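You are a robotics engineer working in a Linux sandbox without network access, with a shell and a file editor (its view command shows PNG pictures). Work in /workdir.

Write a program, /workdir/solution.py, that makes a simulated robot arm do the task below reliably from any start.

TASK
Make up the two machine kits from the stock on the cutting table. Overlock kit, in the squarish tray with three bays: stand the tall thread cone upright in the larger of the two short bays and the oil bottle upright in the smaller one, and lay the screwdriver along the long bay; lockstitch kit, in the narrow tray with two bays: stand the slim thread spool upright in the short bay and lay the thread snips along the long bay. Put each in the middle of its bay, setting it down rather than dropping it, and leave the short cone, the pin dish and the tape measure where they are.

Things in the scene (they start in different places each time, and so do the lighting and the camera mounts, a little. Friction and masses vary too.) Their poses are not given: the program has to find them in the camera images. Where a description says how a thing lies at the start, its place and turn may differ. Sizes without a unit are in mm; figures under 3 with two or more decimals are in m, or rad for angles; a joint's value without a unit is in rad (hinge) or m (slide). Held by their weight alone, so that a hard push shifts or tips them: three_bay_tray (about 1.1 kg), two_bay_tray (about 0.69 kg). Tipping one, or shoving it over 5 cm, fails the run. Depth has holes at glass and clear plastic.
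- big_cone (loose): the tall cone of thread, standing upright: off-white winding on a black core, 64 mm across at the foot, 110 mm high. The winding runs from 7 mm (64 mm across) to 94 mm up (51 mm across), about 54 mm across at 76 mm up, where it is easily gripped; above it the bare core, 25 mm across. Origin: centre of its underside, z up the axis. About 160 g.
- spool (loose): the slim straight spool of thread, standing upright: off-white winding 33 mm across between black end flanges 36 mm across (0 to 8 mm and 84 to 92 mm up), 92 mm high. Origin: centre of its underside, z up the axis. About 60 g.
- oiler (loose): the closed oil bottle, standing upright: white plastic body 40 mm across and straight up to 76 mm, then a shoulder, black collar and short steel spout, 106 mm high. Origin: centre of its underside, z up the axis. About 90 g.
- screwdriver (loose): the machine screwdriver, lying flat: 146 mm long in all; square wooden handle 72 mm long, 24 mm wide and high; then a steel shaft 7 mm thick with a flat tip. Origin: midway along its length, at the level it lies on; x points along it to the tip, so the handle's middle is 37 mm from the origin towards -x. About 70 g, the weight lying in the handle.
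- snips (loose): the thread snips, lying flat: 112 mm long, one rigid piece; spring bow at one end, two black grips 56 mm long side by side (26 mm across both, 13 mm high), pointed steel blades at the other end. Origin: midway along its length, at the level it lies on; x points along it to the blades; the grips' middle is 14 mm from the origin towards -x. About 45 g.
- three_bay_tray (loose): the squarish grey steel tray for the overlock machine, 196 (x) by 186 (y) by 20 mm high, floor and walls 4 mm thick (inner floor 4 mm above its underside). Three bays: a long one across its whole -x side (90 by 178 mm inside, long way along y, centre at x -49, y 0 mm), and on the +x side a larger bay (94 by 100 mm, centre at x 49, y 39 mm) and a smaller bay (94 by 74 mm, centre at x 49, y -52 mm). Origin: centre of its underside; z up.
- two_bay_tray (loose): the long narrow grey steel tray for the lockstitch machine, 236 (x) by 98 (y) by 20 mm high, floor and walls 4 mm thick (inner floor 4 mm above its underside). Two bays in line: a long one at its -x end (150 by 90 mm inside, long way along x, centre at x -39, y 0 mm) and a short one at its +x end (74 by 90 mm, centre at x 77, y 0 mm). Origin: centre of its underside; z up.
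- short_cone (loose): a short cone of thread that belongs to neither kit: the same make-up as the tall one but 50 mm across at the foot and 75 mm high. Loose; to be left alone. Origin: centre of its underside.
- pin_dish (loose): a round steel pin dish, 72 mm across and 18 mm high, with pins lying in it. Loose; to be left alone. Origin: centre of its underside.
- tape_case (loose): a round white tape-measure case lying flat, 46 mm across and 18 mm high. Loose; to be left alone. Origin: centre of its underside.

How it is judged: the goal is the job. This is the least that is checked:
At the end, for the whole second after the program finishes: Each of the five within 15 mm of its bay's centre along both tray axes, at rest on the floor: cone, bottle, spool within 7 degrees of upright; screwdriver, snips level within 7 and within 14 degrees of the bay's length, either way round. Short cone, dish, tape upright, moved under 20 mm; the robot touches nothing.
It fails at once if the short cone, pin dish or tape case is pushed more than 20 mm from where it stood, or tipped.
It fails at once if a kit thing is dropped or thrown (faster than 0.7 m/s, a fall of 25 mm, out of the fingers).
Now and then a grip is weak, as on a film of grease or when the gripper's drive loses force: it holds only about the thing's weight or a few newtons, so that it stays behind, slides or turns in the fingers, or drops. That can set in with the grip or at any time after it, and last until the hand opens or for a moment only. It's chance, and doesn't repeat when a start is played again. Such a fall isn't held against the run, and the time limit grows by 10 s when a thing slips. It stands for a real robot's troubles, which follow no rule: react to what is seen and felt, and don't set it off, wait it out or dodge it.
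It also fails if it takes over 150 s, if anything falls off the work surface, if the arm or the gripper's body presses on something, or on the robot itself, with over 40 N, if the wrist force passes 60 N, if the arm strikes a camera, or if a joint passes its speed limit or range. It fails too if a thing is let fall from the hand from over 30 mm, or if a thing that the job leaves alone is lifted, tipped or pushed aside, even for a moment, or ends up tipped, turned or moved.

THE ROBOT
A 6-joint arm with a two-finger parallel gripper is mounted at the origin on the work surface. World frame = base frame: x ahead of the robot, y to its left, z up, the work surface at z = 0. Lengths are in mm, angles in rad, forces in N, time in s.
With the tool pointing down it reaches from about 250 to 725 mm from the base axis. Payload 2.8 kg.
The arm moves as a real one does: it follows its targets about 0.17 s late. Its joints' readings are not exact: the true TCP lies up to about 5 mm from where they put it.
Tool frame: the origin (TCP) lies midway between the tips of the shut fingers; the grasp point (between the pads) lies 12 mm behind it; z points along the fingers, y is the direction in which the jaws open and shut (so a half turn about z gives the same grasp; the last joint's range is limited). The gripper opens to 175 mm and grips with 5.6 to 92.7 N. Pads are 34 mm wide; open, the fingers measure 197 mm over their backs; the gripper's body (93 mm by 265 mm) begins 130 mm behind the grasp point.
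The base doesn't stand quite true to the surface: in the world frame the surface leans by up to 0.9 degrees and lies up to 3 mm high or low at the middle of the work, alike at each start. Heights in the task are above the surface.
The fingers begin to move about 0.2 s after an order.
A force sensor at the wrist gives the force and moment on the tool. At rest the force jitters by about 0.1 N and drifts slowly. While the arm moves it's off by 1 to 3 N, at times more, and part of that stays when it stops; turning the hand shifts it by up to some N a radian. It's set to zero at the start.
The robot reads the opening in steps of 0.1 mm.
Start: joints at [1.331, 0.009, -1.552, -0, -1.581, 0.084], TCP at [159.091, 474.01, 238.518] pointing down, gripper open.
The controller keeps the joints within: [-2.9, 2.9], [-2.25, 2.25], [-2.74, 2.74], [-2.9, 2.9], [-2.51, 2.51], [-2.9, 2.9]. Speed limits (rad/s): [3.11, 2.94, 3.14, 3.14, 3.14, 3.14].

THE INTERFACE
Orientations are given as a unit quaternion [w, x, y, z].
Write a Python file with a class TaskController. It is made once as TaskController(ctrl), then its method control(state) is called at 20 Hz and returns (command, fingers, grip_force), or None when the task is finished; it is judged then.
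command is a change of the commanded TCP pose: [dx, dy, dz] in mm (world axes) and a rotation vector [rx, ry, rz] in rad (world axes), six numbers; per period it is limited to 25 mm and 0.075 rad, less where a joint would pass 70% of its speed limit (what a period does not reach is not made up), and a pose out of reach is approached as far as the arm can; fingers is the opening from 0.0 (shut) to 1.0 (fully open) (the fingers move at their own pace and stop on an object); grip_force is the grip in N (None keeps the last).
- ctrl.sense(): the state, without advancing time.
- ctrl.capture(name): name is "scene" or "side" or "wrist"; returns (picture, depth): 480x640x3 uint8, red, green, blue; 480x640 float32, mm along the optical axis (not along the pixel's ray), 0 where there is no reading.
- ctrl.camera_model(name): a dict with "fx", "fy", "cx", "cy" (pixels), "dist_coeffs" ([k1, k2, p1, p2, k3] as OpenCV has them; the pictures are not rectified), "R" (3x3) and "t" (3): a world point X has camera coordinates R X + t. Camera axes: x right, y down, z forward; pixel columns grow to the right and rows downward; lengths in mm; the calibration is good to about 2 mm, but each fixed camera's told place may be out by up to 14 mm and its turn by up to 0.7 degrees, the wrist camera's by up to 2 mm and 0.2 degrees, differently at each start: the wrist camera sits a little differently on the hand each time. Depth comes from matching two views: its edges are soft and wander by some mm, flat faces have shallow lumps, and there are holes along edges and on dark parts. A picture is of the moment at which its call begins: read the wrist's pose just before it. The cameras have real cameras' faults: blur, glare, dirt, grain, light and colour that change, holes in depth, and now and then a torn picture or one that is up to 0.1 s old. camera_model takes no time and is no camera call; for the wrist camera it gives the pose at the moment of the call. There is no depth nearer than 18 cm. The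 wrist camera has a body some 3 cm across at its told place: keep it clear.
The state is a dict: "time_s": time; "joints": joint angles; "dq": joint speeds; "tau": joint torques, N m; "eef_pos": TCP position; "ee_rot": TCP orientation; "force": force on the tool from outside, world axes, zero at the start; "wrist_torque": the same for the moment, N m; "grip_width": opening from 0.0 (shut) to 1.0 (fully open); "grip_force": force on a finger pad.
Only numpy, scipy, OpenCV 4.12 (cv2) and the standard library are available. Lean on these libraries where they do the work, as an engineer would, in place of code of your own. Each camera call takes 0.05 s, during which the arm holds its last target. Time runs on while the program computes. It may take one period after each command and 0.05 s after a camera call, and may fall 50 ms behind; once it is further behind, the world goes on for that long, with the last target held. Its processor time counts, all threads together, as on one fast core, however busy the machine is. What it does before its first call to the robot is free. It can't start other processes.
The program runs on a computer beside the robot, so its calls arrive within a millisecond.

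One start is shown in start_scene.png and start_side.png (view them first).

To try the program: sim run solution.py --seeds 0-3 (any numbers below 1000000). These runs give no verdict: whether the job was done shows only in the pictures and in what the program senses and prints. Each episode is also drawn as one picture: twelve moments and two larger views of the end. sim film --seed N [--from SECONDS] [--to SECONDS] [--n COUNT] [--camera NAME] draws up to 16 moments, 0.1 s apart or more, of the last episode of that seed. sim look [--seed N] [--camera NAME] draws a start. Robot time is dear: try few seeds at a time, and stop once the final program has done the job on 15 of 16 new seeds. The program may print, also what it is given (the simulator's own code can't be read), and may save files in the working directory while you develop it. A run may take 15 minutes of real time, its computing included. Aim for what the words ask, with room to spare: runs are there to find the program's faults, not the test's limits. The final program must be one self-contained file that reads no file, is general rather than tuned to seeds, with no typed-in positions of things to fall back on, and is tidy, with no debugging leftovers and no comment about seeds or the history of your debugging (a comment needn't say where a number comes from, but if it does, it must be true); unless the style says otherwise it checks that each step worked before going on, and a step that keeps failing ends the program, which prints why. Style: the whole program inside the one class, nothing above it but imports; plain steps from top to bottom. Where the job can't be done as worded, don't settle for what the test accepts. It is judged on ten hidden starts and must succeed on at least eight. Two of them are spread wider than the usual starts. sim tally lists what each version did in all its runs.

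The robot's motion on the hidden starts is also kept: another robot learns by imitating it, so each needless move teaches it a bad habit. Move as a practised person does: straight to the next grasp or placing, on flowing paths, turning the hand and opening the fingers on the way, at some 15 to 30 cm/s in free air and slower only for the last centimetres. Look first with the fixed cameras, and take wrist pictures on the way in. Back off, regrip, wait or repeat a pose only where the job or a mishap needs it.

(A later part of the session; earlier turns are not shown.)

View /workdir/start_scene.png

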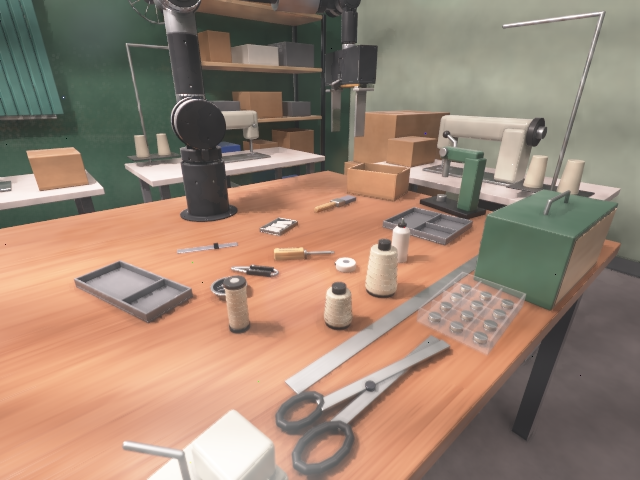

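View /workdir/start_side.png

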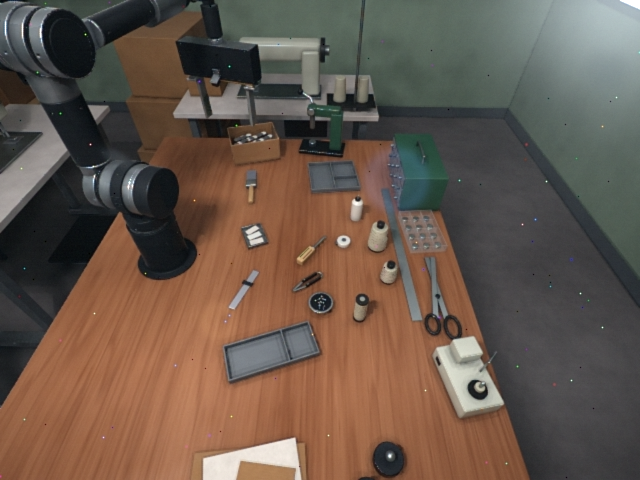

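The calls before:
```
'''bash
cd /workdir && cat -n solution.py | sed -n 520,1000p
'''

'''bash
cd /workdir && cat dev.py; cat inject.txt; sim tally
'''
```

```text
   520	    def wait_for_fingers(self):
   521	        """Wait until the closing fingers have come to rest."""
   522	        start = self.width()
   523	        for _ in range(30):
   524	            before = self.width()
   525	            yield self.command(self.target)
   526	            if self.width() < start - 2 and abs(self.width() - before) < 0.3:
   527	                return
   528	
   529	    def command(self, pose):
   530	        """One period's step of the target towards `pose`, kept within the controller's limits."""
   531	        if self.state["force"][2] > 20:     # pressing on something: go no lower
   532	            pose = np.r_[pose[:2], max(pose[2], self.state["eef_pos"][2] + 1), pose[3:]]
   533	        step = pose - self.target
   534	        joint_step = np.ptp(self.joints(np.array([self.target, pose])), axis=0).max()
   535	        step = step / max(1, np.linalg.norm(step[:3]) / 24.5, np.hypot(*step[3:]) / 0.072, joint_step / 0.095)
   536	        turn = self.rotation(*(self.target + step)[3:]) @ self.rotation(*self.target[3:]).T
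   537	        self.target = self.target + step
   538	        self.force = self.force + 0.2 * (self.state["force"] - self.force)
   539	        return (np.r_[step[:3], Rotation.from_matrix(turn).as_rotvec()],
   540	                self.opening / self.FULL_OPENING, self.GRIP)
   541	
   542	    # ------------------------------------------------------------------ the robot's geometry
   543	
   544	    def width(self):
   545	        return self.state["grip_width"] * self.FULL_OPENING
   546	
   547	    def tool(self):
   548	        return Rotation.from_quat(self.state["ee_rot"], scalar_first=True).as_matrix()
   549	
   550	    def hand_pose(self):
   551	        tool = self.tool()
   552	        yaw = np.arctan2(tool[0, 1], -tool[1, 1])
   553	        yaw = np.unwrap([self.target[3], yaw])[1]
   554	        return np.r_[self.state["eef_pos"], yaw, np.arctan2(tool[2, 0], -tool[2, 2])]
   555	
   556	    @staticmethod
   557	    def rotation(yaw, pitch):
   558	        c, s, cp, sp = np.cos(yaw), np.sin(yaw), np.cos(pitch), np.sin(pitch)
   559	        return np.array([[c * cp, s, c * sp], [s * cp, -c, s * sp], [sp, 0, -cp]])
   560	
   561	    @staticmethod
   562	    def heading(vector):
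   563	        return np.arctan2(vector[1], vector[0])
   564	
   565	    @staticmethod
   566	    def nearest_half_turn(angle, near):
   567	        return angle + np.pi * np.round((near - angle) / np.pi)
   568	
   569	    @staticmethod
   570	    def hand_points(*openings):
   571	        """Points on the fingers (at these openings), the gripper's body and the wrist, in the tool frame."""
   572	        finger = np.mgrid[-17:17:5j, 0:11:2j, -140:0:11j].reshape(3, -1).T
   573	        finger = np.vstack([finger + (0, opening / 2, 0) for opening in openings])
   574	        body = np.mgrid[-47:47:6j, -133:133:14j, -220:-142:2j].reshape(3, -1).T
   575	        wrist = np.mgrid[-50:95:4j, -50:50:3j, -450:-240:4j].reshape(3, -1).T
   576	        return np.vstack([finger, finger * (1, -1, 1), body, wrist])
   577	
   578	    def joints(self, poses):
   579	        """Approximate joint angles along a run of poses (the small sideways offsets are left out)."""
   580	        shoulder, upper, fore, hand = 289.0, 351.4, 495.3, 406.9
   581	        tools = np.array([self.rotation(*pose[3:]) for pose in poses])
   582	        wrist = poses[:, :3] - hand * tools[:, :, 2] - (0, 0, shoulder)
   583	        span = np.clip(np.linalg.norm(wrist, axis=1), fore - upper + 1, fore + upper - 1)
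   584	        elbow = np.arccos((span ** 2 - fore ** 2 - upper ** 2) / (2 * upper * fore))
   585	        slope = (np.arctan2(np.hypot(*wrist[:, :2].T), wrist[:, 2])
   586	                 + np.arccos((span ** 2 + fore ** 2 - upper ** 2) / (2 * span * fore)))
   587	        base = self.heading(wrist.T)
   588	        local = Rotation.from_euler("ZY", np.c_[base, slope]).as_matrix().transpose(0, 2, 1) @ tools
   589	        roll, twist = np.arctan2(local[:, 1, 2], local[:, 0, 2]), np.arctan2(-local[:, 2, 1], local[:, 2, 0])
   590	        return np.unwrap(np.c_[base, slope - elbow, elbow, roll, np.arccos(local[:, 2, 2]), twist], axis=0)
   591	
   592	    def slack(self, poses):
   593	        """The least distance (rad) from a joint limit or a singularity along these poses."""
   594	        joints = self.joints(poses)
   595	        to_limits = np.array([2.9, 2.25, 2.74, 2.9, 2.51, 2.9]) - np.abs(joints)
   596	        return min(to_limits.min(), joints[:, 2].min() - 0.15, joints[:, 4].min() - 0.15)
   597	
   598	    # ------------------------------------------------------------------ seeing
   599	
   600	    def view(self, camera, count=1):
   601	        """A depth picture as points, with heights measured from the table that it shows."""
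   602	        self.state = self.ctrl.sense()
   603	        lens = self.ctrl.camera_model(camera)
   604	        tool, tcp, width = self.tool(), self.state["eef_pos"], self.width()
   605	        stride, edge = (2, 22) if camera == "wrist" else (1, 45)
   606	        depths = [self.ctrl.capture(camera)[1][::stride, ::stride] for _ in range(count)]
   607	        depth = np.ascontiguousarray(np.sort(depths, axis=0)[count // 2])
   608	        self.state = self.ctrl.sense()
   609	        if camera not in self.rays:
   610	            pixels = np.mgrid[:640:stride, :480:stride].T.astype(np.float32)
   611	            matrix = np.array([[lens["fx"], 0, lens["cx"]], [0, lens["fy"], lens["cy"]], [0, 0, 1]])
   612	            flat = cv2.undistortPoints(pixels.reshape(-1, 1, 2), matrix, lens["dist_coeffs"])
   613	            self.rays[camera] = np.dstack([flat.reshape(pixels.shape), np.ones_like(depth)])
   614	
   615	        # Leave out the soft edges of steps and of holes, and the robot's own hand.
   616	        nearest = cv2.erode(np.where(depth > 0, depth, np.float32(1e4)), None)
   617	        blind = cv2.dilate(cv2.erode((depth == 0).astype(np.uint8), None), None, iterations=3)
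   618	        good = (depth > 0) & (blind == 0) & (cv2.dilate(depth, None) - nearest < edge)
   619	        points = (self.rays[camera][good] * depth[good, None] - lens["t"]) @ lens["R"]
   620	        if camera == "side":
   621	            points[:, :2] += self.side_error
   622	        in_tool = (points - tcp) @ tool
   623	        x, y, z = np.abs(in_tool[:, 0]), np.abs(in_tool[:, 1]), in_tool[:, 2]
   624	        if camera == "wrist":
   625	            keep = (x > 32) | (y < width / 2 - 3) | (y > width / 2 + 24) | (z > 8)
   626	        else:
   627	            keep = ((x > 60) | (y > width / 2 + 50) | (z > 30)) & ((x > 120) | (y > 165) | (z > -115))
   628	            keep &= points[:, 2] < 225
   629	        points, in_tool = points[keep], in_tool[keep]
   630	        plane = self.fit_table(points[::11])
   631	        points[:, 2] -= self.table_z(points.T, plane)
   632	        return SimpleNamespace(points=points, in_tool=in_tool, plane=plane, lens=lens, stride=stride,
   633	                               depth=depth, nearest=nearest, tool=tool, tcp=tcp)
   634	
   635	    def fit_table(self, points):
   636	        """The plane of the table in these points, or the last one known if too little of it shows."""
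   637	        points = points[(np.abs(points[:, 2] - self.table_z(points.T)) < 35)
   638	                        & (points[:, 0] > 0) & (np.hypot(*points[:, :2].T) < self.REACH)]
   639	        if len(points) < 300:
   640	            return self.plane
   641	        terms, level = np.c_[points[:, :2], np.ones(len(points))], points[:, 2] - self.floor(points)
   642	        plane = self.plane + (0, 0, np.median(level - terms @ self.plane))
   643	        for tolerance in (10, 5, 3, 2, 2):
   644	            flat = np.abs(level - terms @ plane) < tolerance
   645	            plane = np.linalg.lstsq(terms[flat], level[flat], rcond=None)[0]
   646	        return plane
   647	
   648	    def look(self):
   649	        """Take a wrist picture and bring the table, the map, the things and the grip up to date."""
   650	        view = self.view("wrist")
   651	        self.recent_planes = self.recent_planes[-2:] + [view.plane]     # the middle one, as a picture may be old
   652	        ranked = sorted(self.recent_planes, key=partial(self.table_z, view.tcp))
   653	        self.plane = ranked[len(ranked) // 2]
   654	
   655	        x, y, z = np.abs(view.in_tool[:, 0]), np.abs(view.in_tool[:, 1]), view.in_tool[:, 2]
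   656	        hand = (x < 35) & (y < 115) & (z < 10)
   657	        if self.held:
   658	            load = self.held.thing.outline @ self.held.R.T + self.held.p
   659	            hand |= (x < np.abs(load[:, 0]).max() + 20) & (y < 45) & (z < load[:, 2].max() + 25)
   660	        self.draw(self.near_map, view.points[~hand])
   661	
   662	        loose = view.points[:, 2] > 5       # raised points, less those on the trays' walls
   663	        for tray in self.trays:
   664	            self.track(tray, view, view.points[loose])
   665	            loose[loose] = self.distance(tray, (view.points[loose] - tray.p) @ tray.R)[0] > 7
   666	        if self.held:
   667	            self.watch_grip(view, view.in_tool[loose & (view.points[:, 2] > 9) & (y < 35)])
   668	        for thing in self.resting():
   669	            if not thing.is_tray:
   670	                self.track(thing, view, view.points[loose])
   671	
   672	    def resting(self):
   673	        return [t for t in self.things.values() if t.p is not None and not (self.held and self.held.thing is t)]
   674	
   675	    def nearby(self, thing):
   676	        return np.linalg.norm(thing.p[:2] - self.state["eef_pos"][:2]) < 220
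   677	
   678	    def track(self, thing, view, points):
   679	        """Refit a resting thing. Its pose is the middle one of its last fits, and sure once two agree."""
   680	        fix = self.refit(thing, view, points) if self.nearby(thing) or not thing.sure else None
   681	        if fix is None:
   682	            return
   683	        if fix.quality < 0.65:
   684	            thing.misses += 1
   685	            if thing.misses >= 4 and thing.name in self.KIT:
   686	                thing.p, thing.sure = None, False
   687	            return
   688	        if not self.side_error.any() and (thing.round or thing.is_tray):
   689	            self.correct_side_camera((fix.p - thing.p)[:2])
   690	        if not self.standing(thing) and np.trace(fix.R.T @ thing.R) < 0.5:      # it lies the other way round
   691	            thing.fixes = []
   692	        thing.fixes, thing.misses = thing.fixes[-4:] + [fix], 0
   693	        places = np.array([f.p for f in thing.fixes])
   694	        apart = np.linalg.norm(places[:, None] - places, axis=2)
   695	        middle = np.argmin(apart.sum(axis=1) - 0.01 * np.arange(len(places)))
   696	        thing.R, thing.p = thing.fixes[middle].R, thing.fixes[middle].p
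   697	        thing.ground = np.median([f.ground for f in thing.fixes])
   698	        thing.sure = np.sum(apart[middle] < 5) >= 2
   699	
   700	    def refit(self, thing, view, points):
   701	        """The best fit of a resting thing in this picture, or None if too little of it shows."""
   702	        enough = 0.15 if thing.is_tray else 0.35 if self.standing(thing) else 0.5
   703	        in_view = self.agreement(thing, thing.R, thing.p, view)[0]
   704	        if in_view < enough:
   705	            return None
   706	        points = points[points[:, 2] > (30 if self.standing(thing) else thing.base + 5)]
   707	        starts = [(thing.R, thing.p, 8), (thing.R, thing.p, 25)]
   708	        if in_view > 0.5 and not self.standing(thing):
   709	            half_turn, pivot = np.diag([-1.0, -1.0, 1.0]), thing.p + thing.R @ thing.centre
   710	            starts.append((half_turn @ thing.R, pivot + half_turn @ (thing.p - pivot), 20))
   711	        best = None
   712	        for R, p, reach in starts:
   713	            R, p = self.fit(thing, R, p, points, self.ANY_WAY if thing.fallen else self.ON_TABLE, reach)
   714	            seen, quality = self.agreement(thing, R, p, view)
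   715	            if seen > enough and (best is None or quality > best.quality + 0.06):
   716	                best = SimpleNamespace(R=R, p=p, quality=quality, ground=self.table_z(p))
   717	            if best is None or best.quality > (0.8 if thing.round and thing.sure else 0.92):
   718	                break
   719	        return best
   720	
   721	    def correct_side_camera(self, error):
   722	        """Shift all that the side camera has found by the error that the wrist camera reveals."""
   723	        self.side_error = error
   724	        for thing in self.resting():
   725	            if not thing.fixes:
   726	                thing.p = thing.p + np.r_[error, 0]
   727	        self.far_map = np.roll(self.far_map, np.round(error / self.CELL).astype(int), (0, 1))
   728	
   729	    def watch_grip(self, view, points):
   730	        """See whether the held thing has slid or turned in the fingers."""
   731	        held, thing = self.held, self.held.thing
   732	        for drop, turn in ((0, 0), (20, 0), (40, 0), (0, 0.5), (0, -0.5), (0, 1.1), (0, -1.1)):
   733	            swing = Rotation.from_euler("y", turn).as_matrix()
   734	            R, p = self.fit(thing, swing @ held.R, swing @ (held.p + (0, 0, 12)) + (0, 0, drop - 12),
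   735	                            points, [0, 2, 4] if thing.round else [2, 4], 15)
   736	            world = view.tcp + view.tool @ p
   737	            seen, quality = self.agreement(thing, view.tool @ R, world - (0, 0, self.table_z(world, view.plane)), view)
   738	            moved = np.linalg.norm(p + R @ thing.grip - held.p - held.R @ thing.grip)
   739	            turned = Rotation.from_matrix(R @ held.R.T).magnitude()
   740	            held.seen = seen > 0.3 and quality > 0.65
   741	            if held.seen:
   742	                if moved > (2 if held.slipped else 5) or turned > 0.09:
   743	                    held.R, held.p, held.slipped = R, p, True
   744	                return
   745	
   746	    def agreement(self, thing, R, p, view):
   747	        """The share of the thing's upper side that is in view, and how much of that the depth bears out."""
   748	        points = thing.skin[thing.normals @ R[2] > 0.6] @ R.T + p
   749	        points[:, 2] += self.table_z(points.T, view.plane)
   750	        x, y, z = (points @ view.lens["R"].T + view.lens["t"]).T
   751	        u = np.round((view.lens["fx"] * x / z + view.lens["cx"]) / view.stride).astype(int)
   752	        v = np.round((view.lens["fy"] * y / z + view.lens["cy"]) / view.stride).astype(int)
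   753	        inside = (u >= 0) & (u < view.depth.shape[1]) & (v >= 0) & (v < view.depth.shape[0])
   754	        depth, nearest, z = view.depth[v[inside], u[inside]], view.nearest[v[inside], u[inside]], z[inside]
   755	        seen = depth > z - 25
   756	        hits = seen & (nearest < z + 4.5) & (depth > z - 6)
   757	        return seen.sum() / max(len(points), 1), hits.sum() / max(seen.sum(), 1)
   758	
   759	    def fit(self, thing, R, p, points, freedoms, reach):
   760	        """Move the thing's shape onto the points within `reach` of it (robust Gauss-Newton)."""
   761	        points = points[np.abs(points - p - R @ thing.centre).max(axis=1) < thing.radius + reach]
   762	        points = points[::len(points) // 1500 + 1]
   763	        points = points[self.distance(thing, (points - p) @ R)[0] < reach]
   764	        points = points[::len(points) // 500 + 1]
   765	        for scale in np.geomspace(reach, 3, 9):
   766	            gaps, normals = self.distance(thing, (points - p) @ R)
   767	            normals, centre = normals @ R.T, p + R @ thing.centre
   768	            slopes = np.c_[normals, np.cross(points - centre, normals) / 40][:, freedoms]
   769	            weighted = slopes.T / (1 + (gaps / scale) ** 2) ** 2
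   770	            step = np.zeros(6)
   771	            step[freedoms] = np.linalg.solve(weighted @ slopes + np.eye(len(freedoms)), weighted @ gaps)
   772	            turn = cv2.Rodrigues(step[3:] / 40)[0]
   773	            R, p = turn @ R, centre + step[:3] + turn @ (p - centre)
   774	        return R, p
   775	
   776	    def find_trays(self):
   777	        """Match the trays' walls to the thin ridges in the side camera's height map."""
   778	        known, heights = np.isfinite(self.far_map).astype(np.float32), np.nan_to_num(self.far_map)
   779	        filled = cv2.GaussianBlur(np.clip(heights, 0, 20), (0, 0), 1) / (cv2.GaussianBlur(known, (0, 0), 1) + 0.02)
   780	        ridges = np.minimum(cv2.morphologyEx(filled, cv2.MORPH_TOPHAT, np.ones((9, 9))), 7)
   781	        ridges[self.grow(heights, 15) > 35] = 0
   782	        cells = self.cells[::2, ::2]
   783	        for tray in self.trays:
   784	            ridges[self.grow(self.outlines(), 15) > 0] = 0
   785	            coarse = cv2.blur(ridges, (3, 3))[::2, ::2]
   786	            contrasts = []
   787	            for stance in tray.stances:
   788	                walls, around = stance.heights[::2, ::2], self.grow(stance.window, 6)[::2, ::2]
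   789	                kernel = walls / walls.sum() - around / around.sum()
   790	                contrasts.append(cv2.filter2D(coarse, -1, kernel, borderType=cv2.BORDER_CONSTANT))
   791	            contrasts = np.array(contrasts) * (np.linalg.norm(cells, axis=2) < self.REACH)
   792	            index, row, column = np.unravel_index(contrasts.argmax(), contrasts.shape)
   793	            if contrasts.max() < 1.5:
   794	                raise RuntimeError(f"the {tray.name} is not to be seen")
   795	            self.put(tray, tray.stances[index].R, np.r_[cells[row, column], 0])
   796	
   797	    def find_standing_things(self, scene, side):
   798	        """Take the likeliest spots in the height map, and tell the round things apart by their fit there."""
   799	        standing = [t for t in self.things.values() if t.round]
   800	        scores = self.match([t.stances[0] for t in standing])[0]
   801	        misfit, places = np.zeros((len(standing), len(standing) + 2)), {}
   802	        for j in range(misfit.shape[1]):
   803	            best = np.unravel_index(scores.argmin(), self.GRID)
   804	            spot, misfit[:, j] = self.cells[best], 15 * scores[best]
   805	            scores[np.linalg.norm(self.cells - spot, axis=2) < 45] = 9
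   806	            for view in (scene, side):
   807	                high = view.points[view.points[:, 2] > 35]
   808	                high = high[np.linalg.norm(high[:, :2] - spot, axis=1) < 55]
   809	                for i, thing in enumerate(standing):
   810	                    _, places[i, j] = self.fit(thing, np.eye(3), np.r_[spot, 0], high, self.ON_TABLE, 25)
   811	                    own = high[np.linalg.norm(high[:, :2] - places[i, j][:2], axis=1) < 36]
   812	                    gaps = np.abs(self.distance(thing, own - places[i, j])[0])
   813	                    misfit[i, j] += (np.minimum(gaps, 8).sum() + 80) / (len(own) + 10)
   814	        for i, j in zip(*linear_sum_assignment(misfit)):
   815	            self.put(standing[i], np.eye(3), places[i, j])
   816	
   817	    def search(self, thing, fallen=False):
   818	        """Look for a thing in the height map. Returns whether it was found."""
   819	        stances = thing.stances if fallen or not thing.round else thing.stances[:1]
   820	        scores, which = self.match(stances, thing.background, in_trays=fallen)
   821	        best = np.unravel_index(scores.argmin(), self.GRID)
   822	        if scores[best] > 0.7:
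   823	            return False
   824	        stance = stances[which[best]]
   825	        p = np.r_[self.cells[best], self.floor(self.cells[best][None])[0]] + stance.offset
   826	        self.put(thing, stance.R, p, fallen)
   827	        return True
   828	
   829	    def match(self, stances, background=None, in_trays=False):
   830	        """For each cell the least misfit of the stances (0 perfect, 1 bare table), and which it is."""
   831	        heights = self.heights()
   832	        known = np.isfinite(heights) & (self.grow(self.outlines(), 6) == 0)
   833	        if background is not None:
   834	            known &= (background == 0) | (heights > background + 10.0)
   835	        floor = self.floor_map()
   836	        top = max(stance.heights.max() for stance in stances) + 15
   837	        heights = np.where(known, np.clip(heights - floor, 0, top), 0).astype(np.float32)
   838	        known = known.astype(np.float32)
   839	        heights = known * cv2.GaussianBlur(heights, (0, 0), 0.9) / (cv2.GaussianBlur(known, (0, 0), 0.9) + 1e-3)
   840	        spectra = [fft.rfft2(a) for a in (known, heights, heights ** 2)]
   841	        best, which = np.full(self.GRID, 9.0, np.float32), np.zeros(self.GRID, int)
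   842	        for index, stance in enumerate(stances):
   843	            shape = stance.heights
   844	            kernels = [fft.rfft2(a[::-1, ::-1], self.GRID) for a in (shape ** 2, shape, stance.window)]
   845	            expected = fft.irfft2(spectra[0] * kernels[0]) + 0.06 * np.sum(shape ** 2)
   846	            misfit = 1 + fft.irfft2(spectra[2] * kernels[2] - 2 * spectra[1] * kernels[1]) / expected
   847	            misfit = np.roll(misfit, -(len(shape) // 2), (0, 1))
   848	            which[misfit < best] = index
   849	            best = np.minimum(best, misfit)
   850	        best[np.linalg.norm(self.cells, axis=2) > self.REACH] = 9
   851	        if not in_trays:
   852	            best[self.grow(floor, 15) > 0] = 9
   853	        return best, which
   854	
   855	    def put(self, thing, R, p, fallen=False):
   856	        """Take a thing to be at this pose until the wrist camera has seen it."""
   857	        thing.R, thing.p, thing.fallen = R, p, fallen
   858	        thing.fixes, thing.misses, thing.sure = [], 0, False
   859	        thing.base = self.floor(p[None])[0]
   860	        thing.ground = self.table_z(p)
   861	
   862	    # ------------------------------------------------------------------ maps of the table
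   863	
   864	    def table_z(self, point, plane=None):
   865	        plane = self.plane if plane is None else plane
   866	        return plane[0] * point[0] + plane[1] * point[1] + plane[2]
   867	
   868	    def floor(self, points):
   869	        """Height of what a thing would rest on at these places: the table or a tray's floor."""
   870	        inside = np.zeros(len(points), bool)
   871	        for tray in self.trays:
   872	            if tray.p is not None:
   873	                local = np.abs((points[:, :2] - tray.p[:2]) @ tray.R[:2, :2])
   874	                inside |= (local[:, 0] < tray.extent[0]) & (local[:, 1] < tray.extent[1])
   875	        return self.TRAY_FLOOR * inside
   876	
   877	    def floor_map(self):
   878	        return self.floor(self.cells.reshape(-1, 2)).reshape(self.GRID)
   879	
   880	    def cell(self, points):
   881	        index = np.round((points[:, :2] - self.CORNER) / self.CELL).astype(int)
   882	        return np.clip(index[:, 0], 0, self.GRID[0] - 1), np.clip(index[:, 1], 0, self.GRID[1] - 1)
   883	
   884	    def raster(self, points):
   885	        highest = np.full(self.GRID, -np.inf, np.float32)
   886	        np.maximum.at(highest.ravel(), np.ravel_multi_index(self.cell(points), self.GRID),
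   887	                      points[:, 2].astype(np.float32))
   888	        return highest
   889	
   890	    def draw(self, height_map, points):
   891	        highest = self.raster(points)
   892	        np.copyto(height_map[1:-1, 1:-1], highest[1:-1, 1:-1], where=highest[1:-1, 1:-1] > -10)
   893	
   894	    def grow(self, height_map, margin):
   895	        size = 2 * int(margin / self.CELL) + 1
   896	        return cv2.dilate(height_map, cv2.getStructuringElement(cv2.MORPH_ELLIPSE, (size, size)))
   897	
   898	    def outlines(self, things=None):
   899	        """Height map of the resting things' shapes, or of just these things."""
   900	        things = self.resting() if things is None else things
   901	        points = np.vstack([np.zeros((0, 3))] + [t.skin @ t.R.T + t.p for t in things])
   902	        return np.clip(self.raster(points), 0, 255).astype(np.uint8)
   903	
   904	    def heights(self):
   905	        """The wrist camera's map where it has one, except under tall clutter, which may overhang."""
   906	        tall = (self.far_map > 125).astype(np.float32)
   907	        overhang = tall * cv2.blur(tall, (5, 5)) > 0.15
   908	        return np.where(np.isnan(self.near_map) | overhang, self.far_map, self.near_map)
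   909	
   910	    def obstacles(self, without=None):
   911	        """Height map of all that stands on the table; known things are drawn from their shapes."""
   912	        seen = np.clip(np.nan_to_num(self.heights()), 0, 255).astype(np.uint8)
   913	        known = [t for t in self.resting() if t.round or t.sure or t.is_tray or t is without]
   914	        seen[(seen < 10) | (self.floor_map() > 0) | (self.grow(self.outlines(known), 15) > 0)] = 0
   915	        return np.maximum(seen, self.outlines([t for t in self.resting() if t is not without]))
   916	
   917	    def erase(self, thing):
   918	        gone = self.grow(self.outlines([thing]), 15) > 0
   919	        self.far_map[gone] = self.near_map[gone] = 0
   920	
   921	    # ------------------------------------------------------------------ shapes
   922	
   923	    def model(self, name):
   924	        """A thing's distance field, surface points and search templates."""
   925	        parts = self.SHAPES[name]
   926	        thing = SimpleNamespace(name=name, round=parts[0][0] == "round", is_tray="tray" in name,
   927	                                grip=np.zeros(3), p=None, fixes=[], sure=False, tries=0, background=None)
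   928	        if name in self.KIT:
   929	            thing.grip[:], thing.width, thing.tray, thing.bay, thing.bay_heading = self.KIT[name]
   930	        thing.long_axis = 2 if thing.round else 0
   931	        half = 64 if thing.round else 150
   932	        thing.origin = np.array([-half, -half, -30.0])
   933	        grid = np.mgrid[-half:half + 1:2.0, -half:half + 1:2.0, -30:(140 if thing.round else 56):2.0]
   934	        field = np.min([self.part_distance(part, *grid) for part in parts], axis=0)
   935	        thing.field = np.stack([field, *np.gradient(field, 2.0)], axis=-1)
   936	        slope = np.linalg.norm(thing.field[..., 1:], axis=-1)
   937	        shell = (field > -0.9) & (field < 1.2) & (slope > 0.4)
   938	        thing.normals = thing.field[shell][:, 1:] / slope[shell, None]
   939	        thing.skin = grid[:, shell].T - field[shell, None] * thing.normals
   940	        thing.outline = thing.skin[::17]
   941	        thing.extent, thing.height = thing.skin[:, :2].max(axis=0), thing.skin[:, 2].max()
   942	        thing.centre = thing.skin.mean(axis=0) if thing.round else thing.grip
   943	        thing.radius = np.linalg.norm(thing.skin - thing.centre, axis=1).max()
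   944	        headings = np.radians(np.arange(0, 360, 5 if thing.is_tray else 15))
   945	        turns = [Rotation.from_euler("ZY", (h, np.pi / 2 * thing.round)).as_matrix() for h in headings]
   946	        thing.stances = [self.stance(thing, R) for R in [np.eye(3)] * thing.round + turns]
   947	        return thing
   948	
   949	    @staticmethod
   950	    def part_distance(part, x, y, z):
   951	        kind, a, b, *sizes = part
   952	        if kind == "round":
   953	            beyond = [np.hypot(x, y) - np.interp(z, (a, b), sizes), np.maximum(a - z, z - b)]
   954	        else:
   955	            length = np.hypot(b[0] - a[0], b[1] - a[1])
   956	            c, s = (b[0] - a[0]) / length, (b[1] - a[1]) / length
   957	            x, y = x - (a[0] + b[0]) / 2, y - (a[1] + b[1]) / 2
   958	            beyond = [abs(c * x + s * y) - length / 2, abs(c * y - s * x) - sizes[0] / 2,
   959	                      np.maximum(sizes[1] - z, z - sizes[2])]
   960	        return np.linalg.norm(np.maximum(beyond, 0), axis=0) + np.minimum(np.max(beyond, axis=0), 0)
   961	
   962	    def stance(self, thing, R):
   963	        """How the thing, turned by R and resting on the table, looks from above."""
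   964	        points = thing.skin @ R.T
   965	        offset = -np.r_[(R @ thing.centre)[:2], points[:, 2].min()]
   966	        points = points + offset
   967	        half = 2 * int(thing.radius / self.CELL / 2) + 8
   968	        heights = np.zeros((2 * half + 1, 2 * half + 1), np.float32)
   969	        index = np.round(points[:, :2] / self.CELL).astype(int) + half
   970	        np.maximum.at(heights, tuple(index.T), points[:, 2].astype(np.float32))
   971	        window = self.grow((heights > 0).astype(np.float32), 12)
   972	        return SimpleNamespace(R=R, offset=offset, heights=cv2.GaussianBlur(heights, (0, 0), 1.1), window=window)
   973	
   974	    @staticmethod
   975	    def distance(thing, points):
   976	        """Signed distance of points (in the thing's frame) from its surface, and the way outward."""
   977	        exact = (points - thing.origin) / 2
   978	        index = np.clip(np.round(exact).astype(int), 0, np.array(thing.field.shape[:3]) - 1)
   979	        values = thing.field[index[:, 0], index[:, 1], index[:, 2]]
   980	        return values[:, 0] + 2 * np.sum(values[:, 1:] * (exact - index), axis=1), values[:, 1:]
```

```text
import numpy as np, pickle, os, time, traceback
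ns={}; exec(compile(open('/workdir/solution.py').read(),'solution.py','exec'),ns)
np.set_printoptions(precision=1,suppress=True,linewidth=200)
class Rec:
    def __init__(s,c): s.c=c; s.fr=[]
    def sense(s): return s.c.sense()
    def camera_model(s,n): return s.c.camera_model(n)
    def capture(s,n):
        m=s.c.camera_model(n); st=s.c.sense(); r=s.c.capture(n)
        if n=='wrist': s.fr.append((n,m,st,None,(r[1][::2,::2]*10).clip(0,65000).astype(np.uint16)))
        return r
class TaskController(ns['TaskController']):
    def __init__(s,ctrl):
        super().__init__(Rec(ctrl)); s.log=[]; s.ev=[]; s.inj=eval(open('/workdir/inject.txt').read()); s.force_aside=s.inj.pop('aside',0); s.t_inj=None; s.dump=bool(s.inj); print('pid',os.getpid())
    def say(s,*a,show=True):
        l='%.2f '%s.state['time_s']+' '.join(str(x) for x in a); s.ev.append(l)
        if show: print(l)
    def control(s,st):
        try: r=super().control(st)
        except Exception: print(traceback.format_exc()); r=None
        if r is not None and s.held and s.held.thing.name in s.inj and s.t_inj is None:
            n=s.held.thing.name; d=s.inj[n]
            if (s.lifted()>d if d>0 else np.linalg.norm(st['eef_pos'][:2]-s.bay(s.held.thing)[0][:2])<-d): s.t_inj=st['time_s']; s.w_inj=s.width()+7; s.say('INJECT',n); s.inj.pop(n)
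        if r is not None and s.t_inj is not None:
            if st['time_s']<s.t_inj+.3: r=(r[0],s.w_inj/175,r[2])
            else: s.t_inj=None
        s.log.append((st,s.target.copy(),s.opening,r))
        if s.dump and len(s.log)%20==0: pickle.dump((s.log[-200:],[],s.ev),open('/workdir/runs/p_%d_part.pkl'%os.getpid(),'wb'))
        if r is None:
            for t in s.kit:
                if t.p is not None: print('  ',t.name,(t.p-s.bay(t)[0])[:2],len(t.fixes),t.tries,end=';')
            pickle.dump((s.log,s.ctrl.fr[:330],s.ev),open('/workdir/runs/%d.pkl'%os.getpid(),'wb'))
        return r
    def grasps(s,t):
        o=super().grasps(t)
        if s.force_aside and t.round and not s.standing(t): s.force_aside=0; o=[x for x in o if x.aim.args[2]==0]
        return o
    def pick(s,t):
        s.say('pick',t.name,t.p,'fix',len(t.fixes),show=False); r=yield from super().pick(t)
        if not r: s.say('got',t.name,'w %.1f'%s.width(),'G',s.held.p,'yaw %.0f pitch %.0f'%tuple(np.degrees(s.target[3:])),show=False)
        return r
    def set_down(s):
        z=s.target[2]; yield from super().set_down(); s.say('set down',s.held.thing.name,'by %.1f'%(z-s.target[2]),'dF',s.state['force']-s.force,show=False)
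    def search(s,t,fallen=False):
        r=super().search(t,fallen); s.say('search',t.name,r,t.p,'up %.2f'%t.R[2,2] if r else '',show=fallen); return r
    def watch_grip(s,v,q):
        p=s.held.p.copy(); super().watch_grip(v,q)
        s.say('  grip seen',s.held.seen,'w %.1f f %.1f'%(s.width(),s.state['grip_force']),show=False)
        if (p!=s.held.p).any(): s.say('SLID',s.held.thing.name,p,s.held.p,'tilt %.0f'%np.degrees(np.arctan2(s.held.R[0,2],-s.held.R[2,2])),'w %.1f f %.1f'%(s.width(),s.state['grip_force']))
    def refit(s,t,v,ra):
        f=super().refit(t,v,ra)
        if f: s.say('    ',t.name,'q%.2f'%f.quality,f.p,'%.0f up%.2f g%.1f'%(np.degrees(s.heading(f.R[:,t.long_axis if not s.standing(t) else 0])),f.R[2,2],f.ground),show=False)
        return f
    def choose(s,o,aim=None):
        r=super().choose(o,aim)
        s.say('choose',r.aim()[:3],np.degrees(r.aim()[3:]),r.aim.args[2:],r.opening,'cost %.1f'%r.cost,show=bool(abs(r.aim()[4])>.1 or r.cost>5)) if r else s.say('choose NONE')
        return r
{'bottle':150,'screwdriver':-110,'snips':150,'aside':1}
version 1, grab.py: 1 runs, on seeds 0; peak wrist force 0 N, highest fall 0 mm, largest shift of a thing to be left alone 0 mm
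version 2, grab.py: 11 runs, on seeds 1-11; peak wrist force 0 N, highest fall 0 mm, largest shift of a thing to be left alone 0 mm
version 3, explore.py: 3 runs, on seeds 4-6; peak wrist force 32 N, highest fall 0 mm, largest shift of a thing to be left alone 0 mm
version 4, dev.py: 4 runs, on seeds 0-1; peak wrist force 30 N, highest fall 0 mm, largest shift of a thing to be left alone 3 mm
version 5, dev.py: 2 runs, on seeds 0-1; peak wrist force 27 N, highest fall 0 mm, largest shift of a thing to be left alone 0 mm
version 6, dev.py: 8 runs, on seeds 0-7; peak wrist force 56 N, highest fall 1 mm, largest shift of a thing to be left alone 0 mm
version 7, dev.py: 2 runs, on seeds 7-8; peak wrist force 62 N, highest fall 70 mm, largest shift of a thing to be left alone 10 mm
version 8, dev.py: 3 runs, on seeds 8-10; peak wrist force 25 N, highest fall 49 mm, largest shift of a thing to be left alone 8 mm
version 9, dev.py: 4 runs, on seeds 9-12; peak wrist force 27 N, highest fall 0 mm, largest shift of a thing to be left alone 0 mm
version 10, dev.py: 3 runs, on seeds 13-15; peak wrist force 34 N, highest fall 89 mm, largest shift of a thing to be left alone 7 mm
The program as it stands hasn't run.
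```

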